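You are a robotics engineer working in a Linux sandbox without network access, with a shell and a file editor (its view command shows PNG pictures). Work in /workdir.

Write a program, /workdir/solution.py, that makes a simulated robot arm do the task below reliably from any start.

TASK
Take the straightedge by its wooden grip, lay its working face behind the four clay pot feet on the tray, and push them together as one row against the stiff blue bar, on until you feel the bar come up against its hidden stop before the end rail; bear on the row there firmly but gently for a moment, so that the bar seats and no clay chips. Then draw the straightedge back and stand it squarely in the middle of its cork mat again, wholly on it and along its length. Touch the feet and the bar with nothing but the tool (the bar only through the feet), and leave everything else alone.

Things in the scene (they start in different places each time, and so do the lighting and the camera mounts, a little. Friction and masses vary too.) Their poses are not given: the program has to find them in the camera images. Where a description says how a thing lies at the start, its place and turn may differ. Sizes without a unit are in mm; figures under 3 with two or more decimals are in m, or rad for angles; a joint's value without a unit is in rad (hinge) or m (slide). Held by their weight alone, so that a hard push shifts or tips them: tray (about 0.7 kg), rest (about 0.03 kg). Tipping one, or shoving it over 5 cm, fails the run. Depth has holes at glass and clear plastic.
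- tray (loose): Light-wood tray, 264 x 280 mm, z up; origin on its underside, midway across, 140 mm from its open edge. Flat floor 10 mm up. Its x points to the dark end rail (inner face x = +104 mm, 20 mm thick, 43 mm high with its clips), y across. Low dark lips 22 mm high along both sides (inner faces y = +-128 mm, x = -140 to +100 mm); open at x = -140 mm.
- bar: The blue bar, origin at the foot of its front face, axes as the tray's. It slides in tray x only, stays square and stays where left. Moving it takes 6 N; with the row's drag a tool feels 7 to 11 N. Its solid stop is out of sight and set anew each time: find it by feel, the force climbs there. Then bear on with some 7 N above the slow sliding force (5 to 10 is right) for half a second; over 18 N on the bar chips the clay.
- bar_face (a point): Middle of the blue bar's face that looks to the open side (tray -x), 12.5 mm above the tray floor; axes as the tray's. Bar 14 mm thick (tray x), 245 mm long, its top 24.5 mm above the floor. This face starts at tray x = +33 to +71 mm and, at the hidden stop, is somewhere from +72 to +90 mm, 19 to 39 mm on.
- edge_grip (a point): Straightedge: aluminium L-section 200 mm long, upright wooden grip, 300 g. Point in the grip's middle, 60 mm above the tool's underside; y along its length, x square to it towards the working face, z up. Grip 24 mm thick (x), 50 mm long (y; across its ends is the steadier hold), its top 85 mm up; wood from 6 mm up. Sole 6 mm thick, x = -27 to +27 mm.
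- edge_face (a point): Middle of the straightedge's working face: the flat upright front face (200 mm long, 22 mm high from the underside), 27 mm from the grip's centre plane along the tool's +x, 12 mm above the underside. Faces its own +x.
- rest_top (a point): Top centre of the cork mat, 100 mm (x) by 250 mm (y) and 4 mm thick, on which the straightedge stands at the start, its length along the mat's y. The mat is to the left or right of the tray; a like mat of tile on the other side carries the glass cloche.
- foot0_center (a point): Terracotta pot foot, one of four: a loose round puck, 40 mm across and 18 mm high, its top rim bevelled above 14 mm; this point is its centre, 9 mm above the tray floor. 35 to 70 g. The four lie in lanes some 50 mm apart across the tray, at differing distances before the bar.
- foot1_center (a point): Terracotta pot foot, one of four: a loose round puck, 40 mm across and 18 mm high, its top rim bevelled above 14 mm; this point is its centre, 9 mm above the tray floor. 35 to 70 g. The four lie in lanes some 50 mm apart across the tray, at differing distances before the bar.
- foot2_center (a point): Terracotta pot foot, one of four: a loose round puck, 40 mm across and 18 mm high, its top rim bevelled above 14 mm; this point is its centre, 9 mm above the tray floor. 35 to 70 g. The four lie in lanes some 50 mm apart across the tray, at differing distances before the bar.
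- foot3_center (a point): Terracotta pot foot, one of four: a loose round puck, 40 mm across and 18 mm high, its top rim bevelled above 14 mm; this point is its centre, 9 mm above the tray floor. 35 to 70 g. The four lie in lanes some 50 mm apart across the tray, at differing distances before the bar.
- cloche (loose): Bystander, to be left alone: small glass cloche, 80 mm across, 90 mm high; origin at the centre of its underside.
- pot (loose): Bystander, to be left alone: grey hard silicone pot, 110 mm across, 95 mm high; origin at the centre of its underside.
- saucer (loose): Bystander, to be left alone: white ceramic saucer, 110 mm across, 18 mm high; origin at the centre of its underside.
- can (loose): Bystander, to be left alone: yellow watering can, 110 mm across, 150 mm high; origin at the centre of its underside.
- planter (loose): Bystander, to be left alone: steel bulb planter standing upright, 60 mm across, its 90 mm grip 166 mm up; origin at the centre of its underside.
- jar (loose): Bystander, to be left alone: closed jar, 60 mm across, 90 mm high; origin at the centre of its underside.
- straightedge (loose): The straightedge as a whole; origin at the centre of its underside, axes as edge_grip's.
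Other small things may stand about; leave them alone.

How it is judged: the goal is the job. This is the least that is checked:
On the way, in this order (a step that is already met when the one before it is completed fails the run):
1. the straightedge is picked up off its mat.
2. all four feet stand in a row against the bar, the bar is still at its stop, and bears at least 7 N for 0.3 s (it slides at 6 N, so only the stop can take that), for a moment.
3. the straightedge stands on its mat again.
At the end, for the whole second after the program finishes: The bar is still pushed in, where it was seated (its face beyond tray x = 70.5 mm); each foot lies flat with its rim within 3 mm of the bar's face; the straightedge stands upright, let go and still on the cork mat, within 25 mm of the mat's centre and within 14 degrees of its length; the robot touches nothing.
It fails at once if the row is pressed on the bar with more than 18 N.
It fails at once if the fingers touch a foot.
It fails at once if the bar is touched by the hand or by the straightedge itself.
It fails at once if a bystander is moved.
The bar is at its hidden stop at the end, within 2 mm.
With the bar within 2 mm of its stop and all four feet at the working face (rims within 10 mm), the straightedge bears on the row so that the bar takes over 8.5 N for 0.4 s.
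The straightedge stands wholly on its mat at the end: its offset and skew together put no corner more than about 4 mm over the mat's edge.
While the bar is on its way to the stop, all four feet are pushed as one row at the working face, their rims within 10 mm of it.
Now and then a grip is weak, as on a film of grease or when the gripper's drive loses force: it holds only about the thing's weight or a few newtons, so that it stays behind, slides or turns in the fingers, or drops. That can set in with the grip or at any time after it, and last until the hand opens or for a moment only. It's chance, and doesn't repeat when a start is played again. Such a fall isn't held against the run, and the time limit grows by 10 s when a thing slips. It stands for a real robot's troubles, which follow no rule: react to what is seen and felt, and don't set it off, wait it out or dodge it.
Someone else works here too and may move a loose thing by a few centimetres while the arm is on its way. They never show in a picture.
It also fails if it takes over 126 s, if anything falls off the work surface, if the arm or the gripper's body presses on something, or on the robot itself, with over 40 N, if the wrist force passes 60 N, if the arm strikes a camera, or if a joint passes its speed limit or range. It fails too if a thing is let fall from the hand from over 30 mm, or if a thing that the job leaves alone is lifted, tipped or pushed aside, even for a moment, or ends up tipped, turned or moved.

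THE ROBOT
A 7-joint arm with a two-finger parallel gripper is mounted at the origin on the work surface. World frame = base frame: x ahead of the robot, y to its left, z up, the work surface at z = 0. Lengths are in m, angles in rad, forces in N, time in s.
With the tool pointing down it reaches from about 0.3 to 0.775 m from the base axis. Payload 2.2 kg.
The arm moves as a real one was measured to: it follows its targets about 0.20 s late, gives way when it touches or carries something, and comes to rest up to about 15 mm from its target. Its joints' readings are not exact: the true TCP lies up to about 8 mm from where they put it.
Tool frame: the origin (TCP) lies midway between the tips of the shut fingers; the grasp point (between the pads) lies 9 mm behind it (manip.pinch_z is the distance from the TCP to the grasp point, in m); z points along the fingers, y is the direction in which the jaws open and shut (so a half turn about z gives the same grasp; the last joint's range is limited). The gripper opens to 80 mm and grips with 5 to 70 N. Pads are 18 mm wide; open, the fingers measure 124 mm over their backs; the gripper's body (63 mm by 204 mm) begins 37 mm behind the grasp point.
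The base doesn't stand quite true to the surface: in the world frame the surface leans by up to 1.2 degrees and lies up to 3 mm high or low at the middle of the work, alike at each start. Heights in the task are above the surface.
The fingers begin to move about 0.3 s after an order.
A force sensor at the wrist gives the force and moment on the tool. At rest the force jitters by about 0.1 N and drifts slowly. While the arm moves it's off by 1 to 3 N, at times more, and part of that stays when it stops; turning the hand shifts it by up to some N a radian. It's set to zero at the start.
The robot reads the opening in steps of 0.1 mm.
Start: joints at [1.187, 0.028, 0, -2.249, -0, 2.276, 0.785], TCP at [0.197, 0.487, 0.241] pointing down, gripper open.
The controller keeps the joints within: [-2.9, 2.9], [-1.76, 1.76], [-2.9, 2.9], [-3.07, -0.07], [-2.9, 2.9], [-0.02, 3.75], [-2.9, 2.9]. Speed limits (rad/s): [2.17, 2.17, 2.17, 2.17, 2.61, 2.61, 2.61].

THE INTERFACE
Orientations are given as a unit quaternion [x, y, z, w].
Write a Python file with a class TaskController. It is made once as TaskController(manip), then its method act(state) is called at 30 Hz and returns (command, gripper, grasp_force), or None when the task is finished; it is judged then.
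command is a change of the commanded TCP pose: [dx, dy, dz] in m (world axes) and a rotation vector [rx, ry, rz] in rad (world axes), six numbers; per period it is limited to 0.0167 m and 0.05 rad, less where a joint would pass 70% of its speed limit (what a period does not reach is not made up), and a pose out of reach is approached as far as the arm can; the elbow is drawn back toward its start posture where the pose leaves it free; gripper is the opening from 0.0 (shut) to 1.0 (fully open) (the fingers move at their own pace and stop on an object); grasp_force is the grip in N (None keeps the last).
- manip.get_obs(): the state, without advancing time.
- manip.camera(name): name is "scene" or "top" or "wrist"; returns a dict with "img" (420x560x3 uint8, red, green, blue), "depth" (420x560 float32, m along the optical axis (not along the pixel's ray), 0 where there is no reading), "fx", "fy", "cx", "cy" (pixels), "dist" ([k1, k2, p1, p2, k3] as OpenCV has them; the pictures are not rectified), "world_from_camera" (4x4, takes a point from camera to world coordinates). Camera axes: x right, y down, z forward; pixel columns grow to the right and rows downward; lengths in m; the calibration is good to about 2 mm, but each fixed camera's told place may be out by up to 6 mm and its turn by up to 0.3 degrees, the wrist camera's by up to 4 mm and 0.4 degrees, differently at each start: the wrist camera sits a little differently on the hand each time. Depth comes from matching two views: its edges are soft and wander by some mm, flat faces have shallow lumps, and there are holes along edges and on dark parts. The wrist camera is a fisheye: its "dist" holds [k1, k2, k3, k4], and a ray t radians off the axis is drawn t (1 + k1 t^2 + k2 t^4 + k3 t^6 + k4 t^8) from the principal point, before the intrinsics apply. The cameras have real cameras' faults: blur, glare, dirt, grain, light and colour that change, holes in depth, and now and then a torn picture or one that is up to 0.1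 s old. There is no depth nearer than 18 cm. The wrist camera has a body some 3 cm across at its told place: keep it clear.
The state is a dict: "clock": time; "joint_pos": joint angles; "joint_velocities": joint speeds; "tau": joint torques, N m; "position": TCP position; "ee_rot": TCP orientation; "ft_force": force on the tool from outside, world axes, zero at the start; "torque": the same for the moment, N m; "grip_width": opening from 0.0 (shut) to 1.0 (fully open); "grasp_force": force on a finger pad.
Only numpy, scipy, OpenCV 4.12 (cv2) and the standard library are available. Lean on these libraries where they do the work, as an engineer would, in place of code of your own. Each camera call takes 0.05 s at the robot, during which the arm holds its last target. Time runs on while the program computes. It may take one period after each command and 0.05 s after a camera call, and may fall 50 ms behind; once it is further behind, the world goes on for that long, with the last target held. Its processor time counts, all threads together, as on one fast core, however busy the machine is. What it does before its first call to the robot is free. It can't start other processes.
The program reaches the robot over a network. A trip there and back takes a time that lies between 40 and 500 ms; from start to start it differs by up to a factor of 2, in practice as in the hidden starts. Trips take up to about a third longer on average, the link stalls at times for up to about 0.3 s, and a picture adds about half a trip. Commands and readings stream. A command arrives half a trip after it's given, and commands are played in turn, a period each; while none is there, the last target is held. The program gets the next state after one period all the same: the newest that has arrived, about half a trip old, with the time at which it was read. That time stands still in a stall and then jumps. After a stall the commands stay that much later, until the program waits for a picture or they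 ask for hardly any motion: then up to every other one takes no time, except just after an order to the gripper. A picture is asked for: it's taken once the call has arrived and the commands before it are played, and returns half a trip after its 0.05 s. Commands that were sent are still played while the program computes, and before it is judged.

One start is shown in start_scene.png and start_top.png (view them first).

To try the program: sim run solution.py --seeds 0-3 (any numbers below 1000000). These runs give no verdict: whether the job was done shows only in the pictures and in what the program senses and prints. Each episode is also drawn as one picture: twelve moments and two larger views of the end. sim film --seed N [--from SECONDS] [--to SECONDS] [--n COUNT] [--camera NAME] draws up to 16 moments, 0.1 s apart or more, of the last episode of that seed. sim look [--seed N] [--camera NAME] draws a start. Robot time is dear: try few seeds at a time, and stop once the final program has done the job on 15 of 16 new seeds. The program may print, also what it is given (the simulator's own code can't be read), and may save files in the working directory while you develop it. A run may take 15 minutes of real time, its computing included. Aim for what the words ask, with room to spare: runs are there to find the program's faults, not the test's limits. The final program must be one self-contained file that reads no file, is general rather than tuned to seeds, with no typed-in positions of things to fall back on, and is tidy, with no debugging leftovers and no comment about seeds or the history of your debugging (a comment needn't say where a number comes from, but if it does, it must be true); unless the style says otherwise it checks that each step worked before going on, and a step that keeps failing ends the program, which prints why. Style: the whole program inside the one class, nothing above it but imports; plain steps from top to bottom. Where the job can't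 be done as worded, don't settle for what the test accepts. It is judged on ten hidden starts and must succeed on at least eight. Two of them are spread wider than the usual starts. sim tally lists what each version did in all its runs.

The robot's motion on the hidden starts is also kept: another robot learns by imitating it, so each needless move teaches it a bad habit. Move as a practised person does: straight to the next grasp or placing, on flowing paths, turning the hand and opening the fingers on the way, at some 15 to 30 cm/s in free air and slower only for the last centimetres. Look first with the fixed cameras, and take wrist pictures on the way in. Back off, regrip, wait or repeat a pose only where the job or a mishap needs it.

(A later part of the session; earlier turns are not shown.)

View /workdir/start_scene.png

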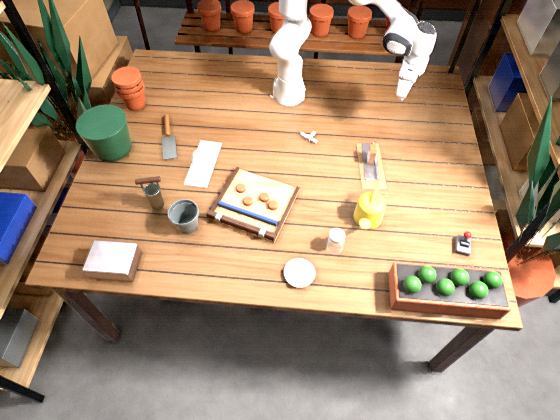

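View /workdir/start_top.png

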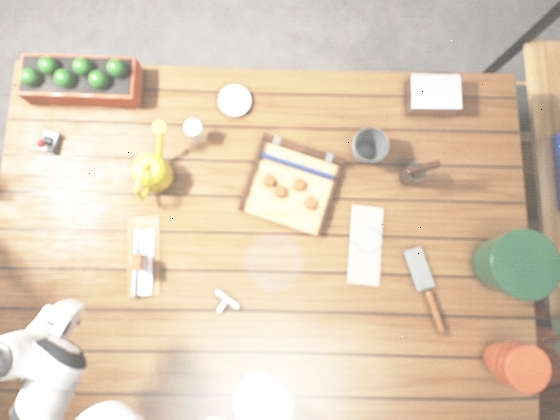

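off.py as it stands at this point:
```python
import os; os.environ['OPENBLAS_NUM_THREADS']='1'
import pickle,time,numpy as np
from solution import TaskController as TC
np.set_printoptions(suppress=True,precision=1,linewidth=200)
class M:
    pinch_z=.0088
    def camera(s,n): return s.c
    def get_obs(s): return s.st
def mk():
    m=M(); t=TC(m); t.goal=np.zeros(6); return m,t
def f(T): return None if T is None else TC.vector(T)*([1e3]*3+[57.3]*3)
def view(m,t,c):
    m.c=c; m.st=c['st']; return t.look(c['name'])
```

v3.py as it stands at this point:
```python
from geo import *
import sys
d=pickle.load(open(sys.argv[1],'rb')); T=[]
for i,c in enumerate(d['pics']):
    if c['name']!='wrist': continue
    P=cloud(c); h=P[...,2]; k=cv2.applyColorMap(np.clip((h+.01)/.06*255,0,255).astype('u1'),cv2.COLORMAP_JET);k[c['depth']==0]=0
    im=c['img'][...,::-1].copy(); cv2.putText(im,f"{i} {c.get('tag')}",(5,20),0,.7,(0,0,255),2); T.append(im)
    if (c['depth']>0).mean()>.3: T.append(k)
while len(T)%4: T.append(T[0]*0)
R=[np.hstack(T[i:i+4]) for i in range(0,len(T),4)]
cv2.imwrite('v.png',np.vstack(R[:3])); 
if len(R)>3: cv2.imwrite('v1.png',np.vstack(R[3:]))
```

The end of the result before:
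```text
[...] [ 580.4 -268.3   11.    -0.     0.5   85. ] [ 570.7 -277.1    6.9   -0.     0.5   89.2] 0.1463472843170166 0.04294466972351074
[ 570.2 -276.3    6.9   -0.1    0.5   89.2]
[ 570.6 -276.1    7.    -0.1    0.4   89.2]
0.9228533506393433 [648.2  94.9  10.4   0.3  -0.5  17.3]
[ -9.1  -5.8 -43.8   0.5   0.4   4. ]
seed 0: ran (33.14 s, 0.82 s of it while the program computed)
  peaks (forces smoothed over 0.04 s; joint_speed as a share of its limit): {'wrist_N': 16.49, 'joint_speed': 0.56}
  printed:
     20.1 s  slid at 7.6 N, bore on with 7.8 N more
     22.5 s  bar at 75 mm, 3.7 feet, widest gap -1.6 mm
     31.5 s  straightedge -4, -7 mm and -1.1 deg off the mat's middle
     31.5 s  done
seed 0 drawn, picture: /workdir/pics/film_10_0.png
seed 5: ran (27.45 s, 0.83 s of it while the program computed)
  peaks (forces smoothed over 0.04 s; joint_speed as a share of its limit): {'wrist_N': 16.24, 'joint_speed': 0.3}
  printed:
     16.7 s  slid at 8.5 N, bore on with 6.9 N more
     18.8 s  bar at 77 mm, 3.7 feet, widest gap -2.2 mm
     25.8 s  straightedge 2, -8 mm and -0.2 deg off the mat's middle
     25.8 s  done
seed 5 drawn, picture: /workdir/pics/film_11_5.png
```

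```bash
cd /workdir; cat > lg2.py <<'E'
from off import *
import sys
np.set_printoptions(suppress=True,linewidth=220,formatter={'float':lambda x:'%5.1f'%x})
d=pickle.load(open(sys.argv[1],'rb')); n=int(sys.argv[2]); tags=sys.argv[3:]; m,t=mk()
for i,s in enumerate(d['log']):
    if i%n or (tags and s['tag'] not in tags): continue
    t.state=s; H=t.hand(); G=t.pose(*s['goal']); Y=t.pose(yaw=s['goal'][5])[:3,:3]
    print('%5.2f %-6s'%(s['clock'],s['tag'][:6]),(H[:3,3]*1e3).round().astype(int),'e',f(np.linalg.inv(G)@H),'face',s['face']*1e3,'F',s['F']@Y,'M',s['M']@Y*100,'%.1f %.0f'%(s['grip_width']*80,s['grasp_force']))
E
python3 lg2.py data/r0.pkl 5
```

View /workdir/pics/film_10_0.png

```bash
cd /workdir; python3 v3.py data/r5.pkl
```

View /workdir/v.png

```text
 0.00 pick_u [197 487 241] e [  0.0   0.0   0.0   0.0   0.0  -0.0] face [  0.0   0.0   0.0] F [  0.0   0.0   0.0] M [  0.0   0.0   0.0] 80.0 0
 0.83 pick_u [197 487 241] e [  5.4   6.5   0.0   0.0   0.0  -0.3] face [  0.0   0.0   0.0] F [ -0.0   0.0  -0.0] M [  0.1  -0.0  -0.7] 80.0 0
 1.02 pick_u [197 487 241] e [ 26.2  30.2   0.1   0.0   0.0  -1.1] face [  0.0   0.0   0.0] F [ -0.0  -0.1  -0.0] M [  0.3  -0.0  -0.5] 80.0 0
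 1.16 pick_u [197 487 241] e [ 58.0  62.9   0.5   0.0   0.0  -2.3] face [  0.0   0.0   0.0] F [ -0.0  -0.0  -0.1] M [ -0.0  -0.1  -0.3] 80.0 0
 1.36 pick_u [197 485 240] e [ 91.7  92.6   0.1   0.0   0.1  -3.9] face [  0.0   0.0   0.0] F [  0.3   0.7   0.0] M [  4.5  -3.0  -0.6] 80.0 0
 1.48 pick_u [202 479 237] e [124.7 114.2  -2.0   0.0   0.6  -5.6] face [  0.0   0.0   0.0] F [  0.8   0.8  -0.5] M [  9.7  -9.5  -0.8] 80.0 0
 1.62 pick_u [216 460 234] e [149.3 120.0  -4.0   0.1   1.3  -7.2] face [  0.0   0.0   0.0] F [  2.0   1.5   0.2] M [  9.4 -13.5  -0.9] 80.0 0
 1.87 pick_u [252 402 234] e [142.8  92.8  -2.5   0.5   1.7  -8.2] face [  0.0   0.0   0.0] F [  0.7  -0.3  -0.8] M [  0.0  -8.4  -0.3] 80.0 0
 2.03 pick_u [273 358 235] e [146.1  82.3   0.3   0.6   1.6  -9.0] face [  0.0   0.0   0.0] F [  0.5  -1.1  -0.2] M [ -4.0  -4.3  -0.7] 80.0 0
 2.17 pick_u [288 323 236] e [157.6  78.4   2.6   0.7   1.5  -9.8] face [  0.0   0.0   0.0] F [  0.2   1.2   0.3] M [ -2.6  -3.5  -0.9] 80.0 0
 2.32 pick_u [304 283 236] e [164.9  71.4   4.8   0.8   1.3 -10.4] face [  0.0   0.0   0.0] F [  1.5   0.8   1.0] M [ -1.3  -3.3  -0.4] 80.0 0
 2.52 pick_u [324 230 235] e [158.7  58.3   6.6   0.9   1.0 -10.1] face [  0.0   0.0   0.0] F [ -0.0   1.7  -0.8] M [ -1.5  -2.0  -0.3] 80.0 0
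 2.64 pick_u [335 196 235] e [171.8  53.6   8.6   1.0   0.8 -10.6] face [  0.0   0.0   0.0] F [ -0.1   2.0  -0.1] M [ -1.0  -0.5  -0.4] 80.0 0
 2.81 pick_u [350 152 234] e [173.6  45.0  10.4   1.0   0.5 -10.3] face [  0.0   0.0   0.0] F [  0.8   0.2  -1.6] M [  0.4   1.1   0.0] 80.0 0
 2.98 pick_u [363 108 232] e [175.3  37.1  12.3   1.0   0.1  -9.8] face [  0.0   0.0   0.0] F [  0.1   0.8  -0.2] M [  0.9   1.7  -0.2] 80.0 0
 3.17 pick_u [376  55 230] e [168.4  29.5  13.0   0.9  -0.6  -8.6] face [  0.0   0.0   0.0] F [  0.6   1.4   0.2] M [  0.8   4.3   0.2] 80.0 0
 3.38 pick_u [383   9 228] e [169.0  27.1  14.6   0.4  -1.6  -7.8] face [  0.0   0.0   0.0] F [ -1.2   2.1  -0.2] M [  6.4  15.3   0.8] 80.0 0
 3.48 pick_u [387  -9 227] e [196.8  23.9  18.1   0.1  -1.9  -7.7] face [  0.0   0.0   0.0] F [  1.3   2.7   0.4] M [ 11.3  -0.5   0.6] 80.0 0
 3.67 pick_u [399 -59 225] e [192.4  17.4  20.1  -0.5  -1.6  -5.7] face [  0.0   0.0   0.0] F [  0.4   3.0  -0.9] M [  9.9   2.4   0.9] 80.0 0
 3.87 pick_u [ 410 -111  222] e [185.2  13.2  21.4  -0.8  -1.5  -3.9] face [  0.0   0.0   0.0] F [ -0.1   2.0   0.7] M [ 12.6   9.1   1.0] 80.0 0
 4.03 pick_u [ 419 -154  219] e [180.1   9.6  22.6  -1.1  -1.7  -2.4] face [  0.0   0.0   0.0] F [  0.8   3.2  -0.2] M [ 13.7   8.3   0.7] 80.0 0
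 4.14 pick_u [ 425 -182  218] e [168.5   7.5  22.4  -1.3  -1.7  -1.5] face [  0.0   0.0   0.0] F [ -1.7   3.2  -0.2] M [ 14.8   7.7   1.0] 80.0 0
 4.36 pick_u [ 437 -240  213] e [110.5   6.1  18.4  -1.6  -1.3  -0.5] face [  0.0   0.0   0.0] F [ -0.1   2.7   0.7] M [ 15.7   6.8   1.0] 80.0 0
 5.46 pick_u [ 462 -346  193] e [  2.6   0.0  -1.6  -0.5   0.6   0.5] face [  0.0   0.0   0.0] F [  0.2  -0.1   0.0] M [  0.6  -0.3  -0.0] 80.0 0
 5.55 pick_u [ 462 -346  193] e [  4.1   1.0   9.3  -0.7   0.4   0.2] face [  0.0   0.0   0.0] F [  0.4  -0.1   0.1] M [  0.8  -0.3  -0.6] 80.0 0
 5.81 pick_u [ 462 -346  193] e [  6.0   2.4  34.6  -0.9   0.1  -0.1] face [  0.0   0.0   0.0] F [  0.4  -0.2   0.1] M [  0.9  -0.0  -0.2] 80.0 0
 5.91 pick_u [ 462 -345  193] e [  6.3   2.6  64.4  -1.1  -0.0  -0.3] face [  0.0   0.0   0.0] F [  0.2  -0.1   0.2] M [  2.5  -0.1  -0.8] 80.0 0
 6.14 pick_u [ 463 -344  189] e [  7.2   1.7  90.7  -1.2  -0.6  -0.3] face [  0.0   0.0   0.0] F [  0.7  -0.3   0.6] M [ -0.6   0.3  -0.3] 80.0 0
 6.28 pick_u [ 461 -344  179] e [  7.5   2.6 106.3  -0.7  -1.0  -0.3] face [  0.0   0.0   0.0] F [  0.3   0.6   1.0] M [ -0.5   0.0  -0.3] 80.0 0
 6.45 pick_u [ 461 -346  155] e [  6.0   3.3  92.7   0.2  -0.9  -0.1] face [  0.0   0.0   0.0] F [  0.4   0.2   0.6] M [ -2.1   1.3  -0.6] 80.0 0
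 6.63 pick_u [ 460 -348  127] e [  5.3   4.0  66.1   1.0  -0.8   0.0] face [  0.0   0.0   0.0] F [ -0.1   0.8  -0.5] M [ -3.8   1.4  -0.6] 80.0 0
 6.81 pick_u [ 460 -348  102] e [  4.8   3.7  40.8   1.2  -0.7   0.0] face [  0.0   0.0   0.0] F [ -0.2  -0.4   0.5] M [ -6.0   0.8  -0.6] 80.0 0
 6.94 pick_u [ 460 -350   82] e [  3.9   4.3  20.6   1.4  -0.7   0.0] face [  0.0   0.0   0.0] F [  0.5  -0.4   1.0] M [ -6.3   0.4  -0.8] 80.0 0
 7.12 pick_u [ 460 -351   65] e [  2.2   4.1   3.2   1.5  -0.6   0.0] face [  0.0   0.0   0.0] F [  0.6  -0.1  -0.1] M [ -5.5   0.6  -0.4] 80.0 0
 7.30 pick_u [ 462 -353   61] e [  0.7   1.9   0.0   1.1  -0.8  -0.1] face [  0.0   0.0   0.0] F [  0.9  -0.4  -0.2] M [ -6.5   0.7  -0.7] 80.0 0
 7.41 pick_u [ 464 -353   62] e [ -0.1   0.6   0.4   0.8  -0.9  -0.2] face [  0.0   0.0   0.0] F [  0.3  -0.7   0.2] M [ -6.1   1.9  -0.1] 77.2 0
 7.64 pick_u [ 465 -353   61] e [ -0.7  -0.3  -0.1   0.5  -1.1   0.1] face [  0.0   0.0   0.0] F [  0.5  -0.6  -0.1] M [ -5.6   1.7  -0.9] 55.3 0
 7.78 lay_be [ 465 -354   61] e [ -1.3  -0.2  -1.9   0.5  -1.1   0.4] face [-86.6 -457.8  12.4] F [  2.0   0.2   2.6] M [  9.1 -23.4  -5.7] 49.3 70
 7.98 lay_be [ 465 -354   61] e [ -3.7  -0.1 -13.8   0.5  -1.1   0.7] face [-86.3 -458.1  12.4] F [  2.0   0.2   3.2] M [ 23.6 -25.2  -7.1] 49.3 70
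 8.14 lay_be [ 465 -355   61] e [-15.9   2.9 -33.6   0.5  -1.2   0.7] face [-86.2 -458.1  12.4] F [  1.8   0.2   3.0] M [ 15.6 -21.3  -6.0] 49.3 70
 8.30 lay_be [ 465 -355   61] e [-35.7   8.0 -49.1   0.5  -1.2   0.7] face [-86.1 -458.2  12.4] F [  1.8   0.2   2.9] M [ 14.2 -21.6  -4.4] 49.3 70
 8.47 lay_be [ 466 -355   61] e [-58.2  13.6 -60.3   0.5  -1.0   0.8] face [-85.6 -458.4  12.5] F [  1.1   0.3   0.3] M [ -1.4 -11.5   0.8] 49.3 70
 8.58 lay_be [ 467 -355   63] e [-82.1  16.7 -67.5   0.6  -0.8   2.3] face [-84.8 -458.3  13.9] F [  0.6  -0.0  -3.7] M [ -1.1   3.1  -0.2] 49.3 70
 8.80 lay_be [ 474 -348   79] e [-101.6   7.6 -57.9  -0.1   0.3   5.9] face [-79.1 -450.0  29.7] F [ -0.6  -1.0  -3.7] M [ -4.2  10.3  -0.1] 49.3 70
 8.96 lay_be [ 478 -331   95] e [-109.6  -4.6 -46.6  -0.5   0.8  11.4] face [-79.9 -432.1  46.0] F [ -0.9   0.5  -3.2] M [ -3.0   7.0  -0.6] 49.3 70
 9.13 lay_be [ 481 -304  109] e [-106.6 -19.1 -36.8  -0.7   1.1  18.2] face [-84.7 -405.5  59.8] F [ -0.3   0.1  -2.1] M [ -2.9  -0.2  -0.2] 49.3 70
 9.32 lay_be [ 482 -274  119] e [-99.2 -32.7 -30.9  -0.7   1.2  24.7] face [-91.5 -376.7  68.8] F [  0.3  -0.6  -3.1] M [ -1.6  -3.8   0.1] 49.3 70
 9.45 lay_be [ 482 -254  124] e [-97.8 -48.9 -28.6  -0.6   1.3  31.1] face [-96.3 -356.5  73.8] F [  0.8   0.0  -1.6] M [ -1.5  -4.7   0.2] 49.3 70
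 9.57 lay_be [ 482 -236  128] e [-95.3 -68.2 -26.9  -0.5   1.3  37.7] face [-100.2 -338.9  77.7] F [  1.0  -0.4  -2.8] M [ -1.8  -5.1  -0.1] 49.3 70
 9.81 lay_be [ 482 -199  136] e [-74.8 -75.0 -20.9  -0.2   1.1  38.3] face [-106.7 -302.3  85.5] F [  1.8  -0.7  -3.4] M [ -4.4  -8.2  -0.2] 49.3 70
 9.97 lay_be [ 482 -174  141] e [-61.1 -86.4 -17.5   0.1   1.0  40.6] face [-110.3 -277.0  90.5] F [  2.3   0.7  -3.6] M [ -4.3 -11.4  -0.9] 49.3 70
10.12 lay_be [ 483 -150  145] e [-47.2 -97.3 -14.7   0.3   0.9  42.6] face [-113.2 -254.7  94.6] F [  4.3   0.4  -3.8] M [ -3.0 -15.3  -1.1] 49.3 70
10.28 lay_be [ 483 -127  149] e [-32.3 -105.9 -12.0   0.5   0.9  43.6] face [-115.9 -233.2  98.3] F [  2.9   0.8  -2.8] M [ -3.8 -18.1  -1.8] 49.3 70
10.42 lay_be [ 483 -106  153] e [-17.5 -113.2  -9.6   0.7   1.0  44.0] face [-118.2 -213.5 101.5] F [  4.6  -0.2  -3.1] M [ -1.9 -21.4  -2.6] 49.3 70
10.62 lay_be [484 -73 157] e [ -3.5 -108.0  -6.1   0.6   1.1  38.9] face [-121.7 -185.4 105.6] F [  6.9  -0.4  -2.4] M [ -0.2 -24.2  -3.6] 49.3 70
10.82 lay_be [485 -44 160] e [  6.8 -103.8  -3.6   0.5   1.1  33.6] face [-125.2 -160.3 108.6] F [  6.7  -1.9  -2.0] M [  0.5 -28.5  -4.2] 49.3 70
10.97 lay_be [486 -19 162] e [ 14.4 -104.2  -1.9   0.4   1.1  29.1] face [-128.7 -139.9 110.5] F [  8.3  -1.3  -3.3] M [  1.3 -30.0  -5.3] 49.3 70
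11.14 lay_be [487   7 164] e [ 17.7 -103.4  -0.7   0.3   1.0  22.7] face [-133.5 -118.4 111.9] F [  8.6  -1.2  -3.3] M [  0.8 -32.8  -6.3] 49.3 70
11.30 lay_be [486  31 164] e [ 14.8 -99.4  -0.2   0.2   1.0  15.7] face [-140.1 -98.4 112.3] F [  7.9  -1.0  -2.8] M [  0.2 -34.2  -7.0] 49.3 70
11.47 lay_be [485  58 165] e [  7.2 -81.0   0.6   0.2   0.9   9.0] face [-148.6 -76.2 112.9] F [  9.6  -2.8  -5.0] M [ -2.1 -33.0  -8.1] 49.3 70
11.64 lay_be [485  83 168] e [  0.0 -56.9   3.6   0.3   0.6   4.4] face [-155.2 -54.0 115.9] F [  9.4  -3.1  -2.9] M [ -3.7 -34.3  -8.6] 49.3 70
12.49 lay_be [491 134 170] e [-10.8  -6.7   5.4   0.4   0.3   0.3] face [-162.4  -2.8 109.1] F [ -0.1  -0.0   0.0] M [ -0.3  -0.1  -0.1] 49.3 70
12.69 lay_be [491 134 170] e [-23.6  -6.2   8.1   0.3   0.6  -0.1] face [-162.3  -2.8 109.2] F [ -0.0  -0.1   0.1] M [  0.0   0.1   0.3] 49.3 70
12.86 lay_be [491 134 170] e [-48.0  -4.9  14.2   0.1   1.0  -0.6] face [-162.3  -2.8 109.2] F [ -0.0  -0.1   0.1] M [ -0.5   0.2   0.2] 49.3 70
13.04 lay_be [492 134 170] e [-72.8  -3.3  23.8  -0.0   1.2  -1.0] face [-161.3  -2.8 109.2] F [  0.0  -0.3   0.2] M [ -0.5   3.0  -0.2] 49.3 70
13.21 lay_be [498 132 170] e [-83.2  -2.3  42.3  -0.2   1.1  -1.2] face [-154.0  -3.0 108.9] F [ -0.4  -0.3   0.4] M [ -0.7   9.5  -0.0] 49.3 70
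13.39 lay_be [518 127 167] e [-62.7  -2.1  64.7  -0.2   0.5  -1.6] face [-132.9  -3.1 106.2] F [  0.2  -0.5  -0.0] M [ -1.5  10.7  -0.3] 49.3 70
13.52 lay_be [537 122 162] e [-43.5  -1.7  74.9  -0.2   0.1  -1.7] face [-113.4  -2.7 101.3] F [ -1.1   0.2   0.7] M [ -0.3   5.3  -0.3] 49.3 70
13.70 lay_be [560 116 150] e [-19.9  -1.2  68.6  -0.3   0.0  -1.7] face [-89.5  -2.3  89.2] F [  0.3  -0.3   0.0] M [ -0.0  -0.4  -0.3] 49.3 70
13.87 lay_be [572 114 130] e [ -8.2  -1.0  53.4  -0.7   0.5  -1.7] face [-77.9  -2.4  69.0] F [  0.3  -1.3   1.6] M [  0.2  -7.1  -0.2] 49.3 70
14.05 lay_be [575 114 101] e [ -6.5  -0.1  29.0  -0.9   1.1  -1.6] face [-76.3  -1.7  39.4] F [ -0.8  -0.5   0.6] M [  3.4  -0.9   0.4] 49.3 70
14.22 lay_be [575 115  84] e [ -6.2   0.5  16.8  -0.9   1.3  -1.5] face [-76.0  -1.2  22.1] F [ -0.0   0.1  -0.7] M [  2.3   0.7  -0.1] 49.3 70
14.38 lay_be [577 115  78] e [ -4.8   1.3  16.3  -0.8   1.3  -1.3] face [-74.6  -0.3  16.6] F [  0.1  -0.4  -0.2] M [  2.1   0.3   0.3] 49.3 70
14.53 lay_be [578 116  76] e [ -3.4   2.0  19.1  -0.7   1.1  -1.1] face [-73.1   0.5  14.5] F [  0.3  -0.2   0.2] M [  2.2  -0.6  -0.1] 49.3 70
14.71 lay_be [579 115  72] e [ -2.3   2.0  20.3  -0.6   0.9  -0.8] face [-71.9   0.6  10.8] F [ -0.3  -0.7   0.9] M [  5.5   7.0   1.3] 49.3 70
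14.87 push_r [582 115  71] e [ -2.1   2.7  20.3  -0.3   0.4  -0.5] face [-69.0   1.7  10.2] F [ -0.4  -0.5   3.2] M [ 21.7   7.3   3.7] 49.3 70
14.96 push_r [583 115  71] e [ -8.6   3.0  19.3  -0.2   0.1  -0.3] face [-67.5   2.2   9.9] F [ -0.8  -1.0   5.6] M [ 36.8  21.1   7.3] 49.3 70
15.13 push_r [585 115  70] e [-16.6   3.4  17.5   0.1  -0.4   0.1] face [-65.0   3.1   9.6] F [ -1.4  -1.1   7.4] M [ 51.8  38.3   9.7] 49.3 70
15.37 push_r [588 115  70] e [-24.4   4.2  15.2   0.4  -1.0   0.5] face [-62.3   4.3   9.4] F [ -1.3  -1.2  10.4] M [ 75.0  61.8  13.8] 49.3 70
15.53 push_r [590 115  70] e [-32.2   4.8  13.4   0.4  -1.2   0.6] face [-59.9   5.0   9.5] F [ -1.9  -0.7  10.2] M [ 77.6  68.7  12.8] 49.3 70
15.70 push_r [597 114  70] e [-35.2   5.6  11.4   0.5  -1.6   0.7] face [-52.5   5.9   9.7] F [ -1.0  -0.0   9.5] M [ 67.6  67.5   8.0] 49.3 70
15.86 push_r [606 112  70] e [-36.4   5.6   9.5   0.5  -2.0   0.7] face [-43.3   5.9  10.0] F [ -1.5   0.3   8.9] M [ 44.3  74.3   4.8] 49.3 70
16.05 push_r [616 109  70] e [-34.8   5.8   7.7   0.4  -2.1   0.8] face [-32.1   6.1  10.1] F [ -1.5  -0.0   7.6] M [ 65.1  66.5   8.4] 49.3 70
16.22 push_r [626 106  70] e [-32.0   5.5   6.3   0.3  -2.1   0.9] face [-22.5   5.7  10.1] F [ -1.1   0.1   6.5] M [ 62.6  61.4   8.7] 49.3 70
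16.35 push_r [633 104  70] e [-29.2   5.0   5.1   0.2  -2.0   0.9] face [-14.9   5.2  10.2] F [ -1.2  -0.2   5.7] M [ 57.7  60.7   8.4] 49.3 70
16.55 push_r [644 100  71] e [-21.6   4.2   4.3   0.0  -1.9   0.9] face [ -3.5   4.2  10.3] F [ -1.5   0.2   4.6] M [ 48.0  54.5   6.6] 49.3 70
16.71 push_r [652  97  71] e [-16.1   3.6   3.7  -0.1  -1.8   0.9] face [  4.8   3.5  10.3] F [ -2.3   0.3   4.2] M [ 42.3  73.6  -4.0] 49.3 70
16.83 push_r [653  97  71] e [-17.7   3.7   2.7  -0.2  -1.1   0.7] face [  5.4   3.3   9.8] F [ -5.3  -0.1   5.0] M [ 39.4 159.8 -23.6] 49.3 70
17.04 push_r [654  97  71] e [-19.1   4.2   1.9  -0.4  -0.4   0.5] face [  6.1   3.6   9.6] F [ -6.6  -0.6   5.2] M [ 37.4 190.2 -36.2] 49.3 70
17.22 push_r [656  97  71] e [-19.7   4.6   1.1  -0.4  -0.2   0.5] face [  8.0   4.0   9.6] F [ -7.9  -0.2   5.1] M [ 39.3 203.7 -43.5] 49.3 70
17.32 push_r [658  97  71] e [-20.9   4.6   0.3  -0.4  -0.2   0.5] face [  9.3   4.1   9.6] F [ -7.9  -0.5   4.8] M [ 38.2 205.2 -40.8] 49.3 70
17.54 push_r [661  96  71] e [-20.2   4.7  -0.1  -0.4  -0.1   0.5] face [ 12.6   4.1   9.6] F [ -7.7  -0.6   3.5] M [ 34.2 203.1 -32.5] 49.3 70
17.66 push_r [662  96  71] e [-21.0   4.6  -0.3  -0.4  -0.0   0.6] face [ 14.3   4.0   9.7] F [ -8.0  -0.2   3.2] M [ 32.1 202.8 -28.5] 49.3 70
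17.86 push_r [665  95  71] e [-20.5   4.5  -0.5  -0.5  -0.0   0.7] face [ 17.3   3.9   9.7] F [ -7.9  -0.3   3.1] M [ 32.5 201.4 -24.5] 49.3 70
18.02 push_r [668  94  71] e [-20.5   4.5  -0.7  -0.5   0.0   0.7] face [ 19.7   3.8   9.7] F [ -7.8  -0.0   3.0] M [ 32.0 199.1 -20.3] 49.3 70
18.21 push_r [670  93  71] e [-20.3   4.4  -0.8  -0.5   0.1   0.7] face [ 22.4   3.8   9.8] F [ -7.6  -0.5   2.6] M [ 32.1 199.3 -16.4] 49.3 70
18.33 push_r [672  93  71] e [-21.0   4.4  -0.8  -0.5   0.1   0.7] face [ 24.3   3.7   9.8] F [ -7.1  -0.5   2.8] M [ 30.7 198.5 -14.2] 49.3 70
18.55 push_r [675  92  71] e [-20.4   4.3  -0.9  -0.6   0.1   0.7] face [ 27.5   3.6   9.8] F [ -7.6  -0.6   2.9] M [ 30.1 199.1 -12.0] 49.3 70
18.72 push_r [678  91  71] e [-20.4   4.3  -1.0  -0.6   0.1   0.8] face [ 30.0   3.6   9.7] F [ -7.6  -0.3   2.4] M [ 29.6 200.5  -9.5] 49.3 70
18.84 push_r [679  91  71] e [-21.0   4.2  -1.0  -0.6   0.1   0.8] face [ 31.7   3.5   9.7] F [ -7.8  -0.1   2.4] M [ 29.0 199.8  -8.1] 49.3 70
19.04 push_r [680  90  72] e [-22.2   4.2  -0.9  -0.6   0.5   0.7] face [ 32.4   3.5   9.9] F [ -9.1  -0.9   3.5] M [ 28.2 243.6  -8.3] 49.3 70
19.20 push_r [681  90  72] e [-23.5   4.3  -0.7  -0.7   0.8   0.7] face [ 32.5   3.5  10.0] F [-10.5  -1.2   3.8] M [ 24.8 273.5  -8.2] 49.3 70
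19.38 push_r [681  90  72] e [-24.3   4.3  -0.4  -0.8   1.1   0.7] face [ 32.6   3.5  10.2] F [-12.0  -1.3   3.9] M [ 23.8 304.3  -7.9] 49.3 70
19.55 push_r [681  90  72] e [-24.7   4.4  -0.1  -0.8   1.4   0.8] face [ 32.8   3.5  10.3] F [-13.0  -1.3   4.4] M [ 22.7 330.7  -7.7] 49.3 70
19.70 push_r [682  90  73] e [-24.8   4.5   0.2  -0.9   1.6   0.8] face [ 32.9   3.5  10.4] F [-13.9  -1.1   4.9] M [ 22.3 357.2  -7.8] 49.3 70
19.88 push_r [682  90  73] e [-24.7   4.5   0.4  -0.9   1.9   0.8] face [ 33.0   3.6  10.5] F [-14.8  -1.6   5.4] M [ 20.8 377.2  -7.6] 49.3 70
20.04 push_r [682  90  73] e [-24.4   4.6   0.5  -1.0   2.0   0.8] face [ 33.0   3.6  10.6] F [-15.4  -1.6   5.7] M [ 19.4 390.8  -7.7] 49.3 70
20.18 draw_b [682  90  73] e [-22.7   4.6   0.5  -1.0   2.1   0.8] face [ 33.0   3.6  10.6] F [-15.6  -1.6   5.9] M [ 19.3 398.7  -7.0] 49.3 70
20.38 draw_b [682  90  73] e [-10.1   4.8   0.3  -1.0   2.2   0.7] face [ 33.1   3.6  10.6] F [-15.9  -1.6   5.9] M [ 19.2 403.8  -6.3] 49.3 70
20.55 draw_b [682  90  73] e [ 14.2   5.1  -0.1  -1.0   2.2   0.6] face [ 33.1   3.6  10.6] F [-15.9  -1.6   6.0] M [ 19.7 405.6  -5.7] 49.3 70
20.68 draw_b [682  90  73] e [ 40.0   4.9  -3.2  -1.0   2.2   0.4] face [ 33.1   3.6  10.6] F [-15.8  -1.5   6.0] M [ 20.4 405.1  -5.1] 49.3 70
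20.88 draw_b [682  90  73] e [ 46.2   3.9 -28.0  -1.0   2.3   0.3] face [ 32.7   3.5  10.3] F [-15.3  -1.5   6.6] M [ 27.7 392.1  -4.7] 49.3 70
20.98 draw_b [682  90  73] e [ 44.8   3.3 -54.7  -1.0   2.2   0.1] face [ 32.2   3.6  10.1] F [ -9.9  -1.6   6.5] M [ 33.1 262.9  -2.9] 49.3 70
21.22 draw_b [676  93  70] e [ 38.6   3.8 -83.5   0.1  -0.3   0.3] face [ 28.4   5.5   8.3] F [ -2.5  -1.3   4.6] M [ 18.7  80.9  -8.8] 49.3 70
21.36 draw_b [663  97  72] e [ 24.8   4.8 -99.2   0.1  -0.3   0.8] face [ 14.7   6.8  10.4] F [  0.6   0.0   0.3] M [  1.8   1.4  -1.3] 49.3 70
21.55 draw_b [656 103  94] e [ 17.4   8.3 -81.4   0.3  -0.9   1.3] face [  7.4  10.8  33.2] F [ -1.1   0.3  -0.8] M [  0.3  17.7   0.2] 49.3 70
21.72 draw_b [656 102 124] e [ 18.3   8.4 -51.2   0.4  -1.4   1.3] face [  8.1  11.1  63.7] F [ -0.3   0.9   0.3] M [ -1.9   9.9  -0.6] 49.3 70
22.63 stand_ [650 101 169] e [ 14.0   9.2  -6.8   0.2  -1.3  -0.0] face [  2.3   8.5 107.8] F [  0.2  -0.2   0.0] M [  0.2  -0.7   0.3] 49.3 70
22.79 stand_ [650 101 169] e [ 17.6  26.6  -6.8   0.2  -1.3  -3.6] face [  2.3   8.5 107.8] F [  0.2  -0.2   0.1] M [ -0.3  -1.2   0.1] 49.3 70
22.98 stand_ [650 101 169] e [ 28.2  54.3  -6.7   0.1  -1.5  -9.3] face [  2.3   8.5 107.8] F [  0.2  -0.2   0.1] M [  0.3  -0.9   0.1] 49.3 70
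23.12 stand_ [650 100 168] e [ 46.6  79.4  -7.0  -0.1  -1.6 -16.5] face [  2.1   8.0 107.6] F [  0.1   0.0   0.3] M [  3.2  -3.8  -0.7] 49.3 70
23.24 stand_ [647  97 168] e [ 71.4  95.5  -7.4  -0.4  -1.7 -23.9] face [  0.7   4.0 107.2] F [ -0.1   0.9   0.1] M [  9.2  -6.6  -0.0] 49.3 70
23.48 stand_ [637  68 169] e [ 87.2  83.5  -6.1  -0.9  -1.1 -28.7] face [ -2.7 -24.4 107.9] F [  0.7   1.4   0.3] M [ 10.9 -11.7   0.7] 49.3 70
23.60 stand_ [629  45 169] e [106.7  71.2  -4.6  -1.2  -0.8 -35.1] face [ -5.1 -47.1 108.8] F [  2.0   1.2  -0.7] M [  3.5 -11.1   1.0] 49.3 70
23.81 stand_ [612   1 172] e [104.3  44.6  -1.2  -1.3   0.0 -36.8] face [-12.0 -89.9 111.2] F [  1.1   1.4   0.6] M [ -2.8  -8.6   2.3] 49.3 70
23.98 stand_ [598 -27 173] e [110.7  27.8   1.6  -1.2   0.5 -40.4] face [-19.1 -117.7 113.1] F [  0.7   0.1  -0.1] M [ -6.5  -2.3   3.6] 49.3 70
24.06 stand_ [593 -36 174] e [134.9  12.5   2.7  -1.0   0.5 -47.0] face [-22.6 -126.6 113.6] F [  2.7   3.3  -1.2] M [ -3.7 -13.1   3.5] 49.3 70
24.32 stand_ [575 -77 174] e [122.5  -5.8   4.2  -0.3   1.0 -41.9] face [-34.8 -165.4 114.3] F [  2.9   2.6  -0.9] M [ -5.0 -12.9   3.8] 49.3 70
24.48 stand_ [ 562 -108  174] e [119.2 -22.1   5.0   0.3   1.0 -40.5] face [-42.6 -195.3 114.6] F [  3.0   3.7   0.3] M [ -3.9  -8.4   7.3] 49.3 70
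24.65 stand_ [ 554 -125  174] e [128.1 -38.8   6.0   0.7   0.8 -41.5] face [-48.2 -212.8 115.0] F [  3.8   2.9   0.3] M [ -3.9  -4.5   6.0] 49.3 70
24.81 stand_ [ 546 -143  173] e [136.3 -53.7   6.3   1.1   0.5 -37.9] face [-55.4 -230.2 114.9] F [  5.7   4.4  -0.2] M [ -8.2 -22.2   6.3] 49.3 70
24.93 stand_ [ 538 -163  173] e [142.9 -65.3   6.4   1.3   0.2 -34.3] face [-61.2 -250.3 114.7] F [  6.6   2.6  -0.8] M [ -5.7 -16.9   7.1] 49.3 70
25.11 stand_ [ 524 -197  172] e [133.9 -62.4   6.0   1.5  -0.2 -24.9] face [-70.2 -286.1 114.5] F [  5.5   4.2  -1.0] M [ -0.6  -8.6   8.2] 49.3 70
25.32 stand_ [ 509 -233  171] e [110.4 -48.3   6.1   1.4  -0.6 -14.5] face [-80.2 -324.9 115.2] F [  4.8   4.9   0.9] M [  2.4  -7.7   9.0] 49.3 70
25.49 stand_ [ 495 -262  171] e [ 84.4 -31.4   6.2   1.3  -0.8  -7.5] face [-89.4 -356.7 115.9] F [  6.9   5.9  -0.2] M [  4.7  -7.5   9.3] 49.3 70
26.48 stand_ [ 463 -343  169] e [  7.4   9.8   4.4   0.4  -1.0   0.9] face [-102.0 -444.3 114.8] F [ -0.0   0.1   0.1] M [  0.9  -0.3   0.2] 49.3 70
26.65 stand_ [ 463 -343  169] e [  4.1  10.5  13.6   0.4  -1.0   1.0] face [-101.9 -444.4 114.9] F [  0.1   0.2   0.1] M [  1.6  -0.3   0.3] 49.3 70
26.82 stand_ [ 463 -343  169] e [ -0.9  11.6  35.5   0.5  -1.0   1.1] face [-101.9 -444.4 114.9] F [  0.0   0.2   0.1] M [  1.8   0.0   0.4] 49.3 70
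26.92 stand_ [ 463 -343  169] e [ -1.8  11.7  61.8   0.5  -1.0   1.1] face [-101.9 -444.4 114.9] F [  0.2   0.3   0.1] M [  2.4  -0.9   0.6] 49.3 70
27.11 stand_ [ 464 -342  167] e [ -1.2  11.0  80.8   0.6  -1.1   1.2] face [-101.6 -443.5 112.5] F [  0.3   0.0   0.2] M [  3.0  -0.7   0.5] 49.3 70
27.26 stand_ [ 466 -341  158] e [  0.1   8.7  83.2   0.6  -1.2   1.4] face [-100.2 -441.5 104.1] F [  0.2  -0.2   0.5] M [ -0.8  -0.3   0.2] 49.3 70
27.42 stand_ [ 468 -339  147] e [  1.2   7.1  77.6   0.7  -1.3   1.6] face [-99.5 -439.9  93.3] F [  0.3  -0.2  -0.5] M [ -0.5  -0.6   0.1] 49.3 70
27.64 stand_ [ 471 -339  126] e [  0.6   3.4  61.7   0.3  -1.0   1.7] face [-95.7 -439.5  72.2] F [  0.7  -0.1   1.9] M [  0.9  -1.0  -0.1] 49.3 70
27.80 stand_ [ 472 -339  101] e [  0.4   2.6  41.7   0.3  -0.9   1.7] face [-95.2 -439.7  47.1] F [  0.7   0.0   0.7] M [  0.5  -0.2   0.7] 49.3 70
27.93 stand_ [ 471 -339   83] e [  0.7   2.9  28.5   0.3  -0.8   1.5] face [-95.8 -439.8  28.9] F [ -0.9   0.2  -0.8] M [  3.0  -1.9   0.2] 49.3 70
28.14 stand_ [ 473 -340   71] e [ -0.7   1.4  21.1   0.1  -0.6   1.1] face [-93.6 -440.7  16.4] F [  0.5  -0.3  -0.3] M [  3.3  -3.0  -0.1] 49.3 70
28.31 stand_ [ 475 -341   68] e [ -2.0  -0.8  23.4  -0.1  -0.3   0.8] face [-90.7 -441.2  13.5] F [  0.4   0.4   0.0] M [  2.2  -2.5   0.2] 49.3 70
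28.42 stand_ [ 476 -341   66] e [ -2.1  -1.5  26.2  -0.2  -0.2   0.6] face [-89.7 -441.1  11.3] F [  0.2   0.2   0.8] M [  2.1  -3.5   0.1] 49.3 70
28.42 stand_ [ 476 -341   66] e [ -2.1  -1.5  31.2  -0.2  -0.2   0.6] face [-89.7 -441.1  11.3] F [  0.2   0.5   1.0] M [  2.4  -4.1   0.3] 49.3 70
28.79 stand_ [ 478 -341   62] e [ -2.7  -3.0  20.6  -0.4  -0.1   0.0] face [  0.0   0.0   0.0] F [  0.2   1.1   6.8] M [106.2  -4.4   5.3] 49.3 70
28.93 stand_ [ 478 -342   62] e [ -2.9  -3.2  10.6  -0.4  -0.0  -0.1] face [  0.0   0.0   0.0] F [ -0.0   1.6   9.1] M [143.6  -2.2   9.4] 49.3 70
29.10 stand_ [ 478 -342   62] e [ -3.2  -3.4   0.5  -0.5   0.0  -0.3] face [  0.0   0.0   0.0] F [ -0.1   1.6  11.8] M [172.1  -7.5  11.0] 49.3 70
29.29 stand_ [ 478 -342   62] e [ -3.4  -3.5  -0.0  -0.5   0.1  -0.5] face [  0.0   0.0   0.0] F [ -0.2   1.9  15.1] M [208.1 -14.8  11.9] 49.3 69
29.45 stand_ [ 478 -342   62] e [ -3.7  -3.5   0.0  -0.5   0.1  -0.7] face [  0.0   0.0   0.0] F [  0.0   2.1  16.6] M [228.1 -21.3  11.9] 49.3 69
29.64 stand_ [ 479 -342   62] e [ -3.9  -4.2  -0.6  -0.7   0.2  -0.8] face [  0.0   0.0   0.0] F [  0.6   1.3   8.3] M [110.3 -15.8   4.3] 52.7 0
29.79 check_ [ 480 -341   60] e [ -2.9  -5.4  -3.2  -0.7   0.2  -0.8] face [  0.0   0.0   0.0] F [  0.6  -0.3   2.5] M [  4.5 -10.9  -0.4] 66.6 0
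29.96 check_ [ 482 -342   62] e [ -3.7  -7.3 -18.7  -0.8   0.4  -0.9] face [  0.0   0.0   0.0] F [  0.7  -0.6   2.8] M [  3.6  -9.8  -0.3] 79.0 0
30.14 check_ [ 482 -342   62] e [ -4.4  -8.0 -57.4  -0.8   0.3  -0.9] face [  0.0   0.0   0.0] F [  0.2  -0.2   3.2] M [  4.2  -9.2  -0.4] 80.0 0
30.15 check_ [ 482 -342   62] e [ -4.3  -7.9 -101.4  -0.6   0.1  -0.9] face [  0.0   0.0   0.0] F [  0.1  -0.2   3.2] M [  4.2  -9.2   0.4] 80.0 0
30.43 check_ [ 483 -343   64] e [ -4.6  -8.3 -126.3  -0.6   0.1  -0.9] face [  0.0   0.0   0.0] F [  0.3  -0.4   2.3] M [  6.6 -10.9   0.2] 80.0 0
30.59 check_ [ 485 -344   73] e [ -6.3 -10.4 -121.7  -1.0   0.4  -0.9] face [  0.0   0.0   0.0] F [ -0.1  -0.5   2.8] M [  5.0  -9.8  -0.4] 80.0 0
30.81        [ 486 -344  101] e [ -6.7 -11.4 -94.4  -1.0   0.2  -0.9] face [  0.0   0.0   0.0] F [  0.0   0.0   0.0] M [  0.0   0.0   0.0] 80.0 0
```

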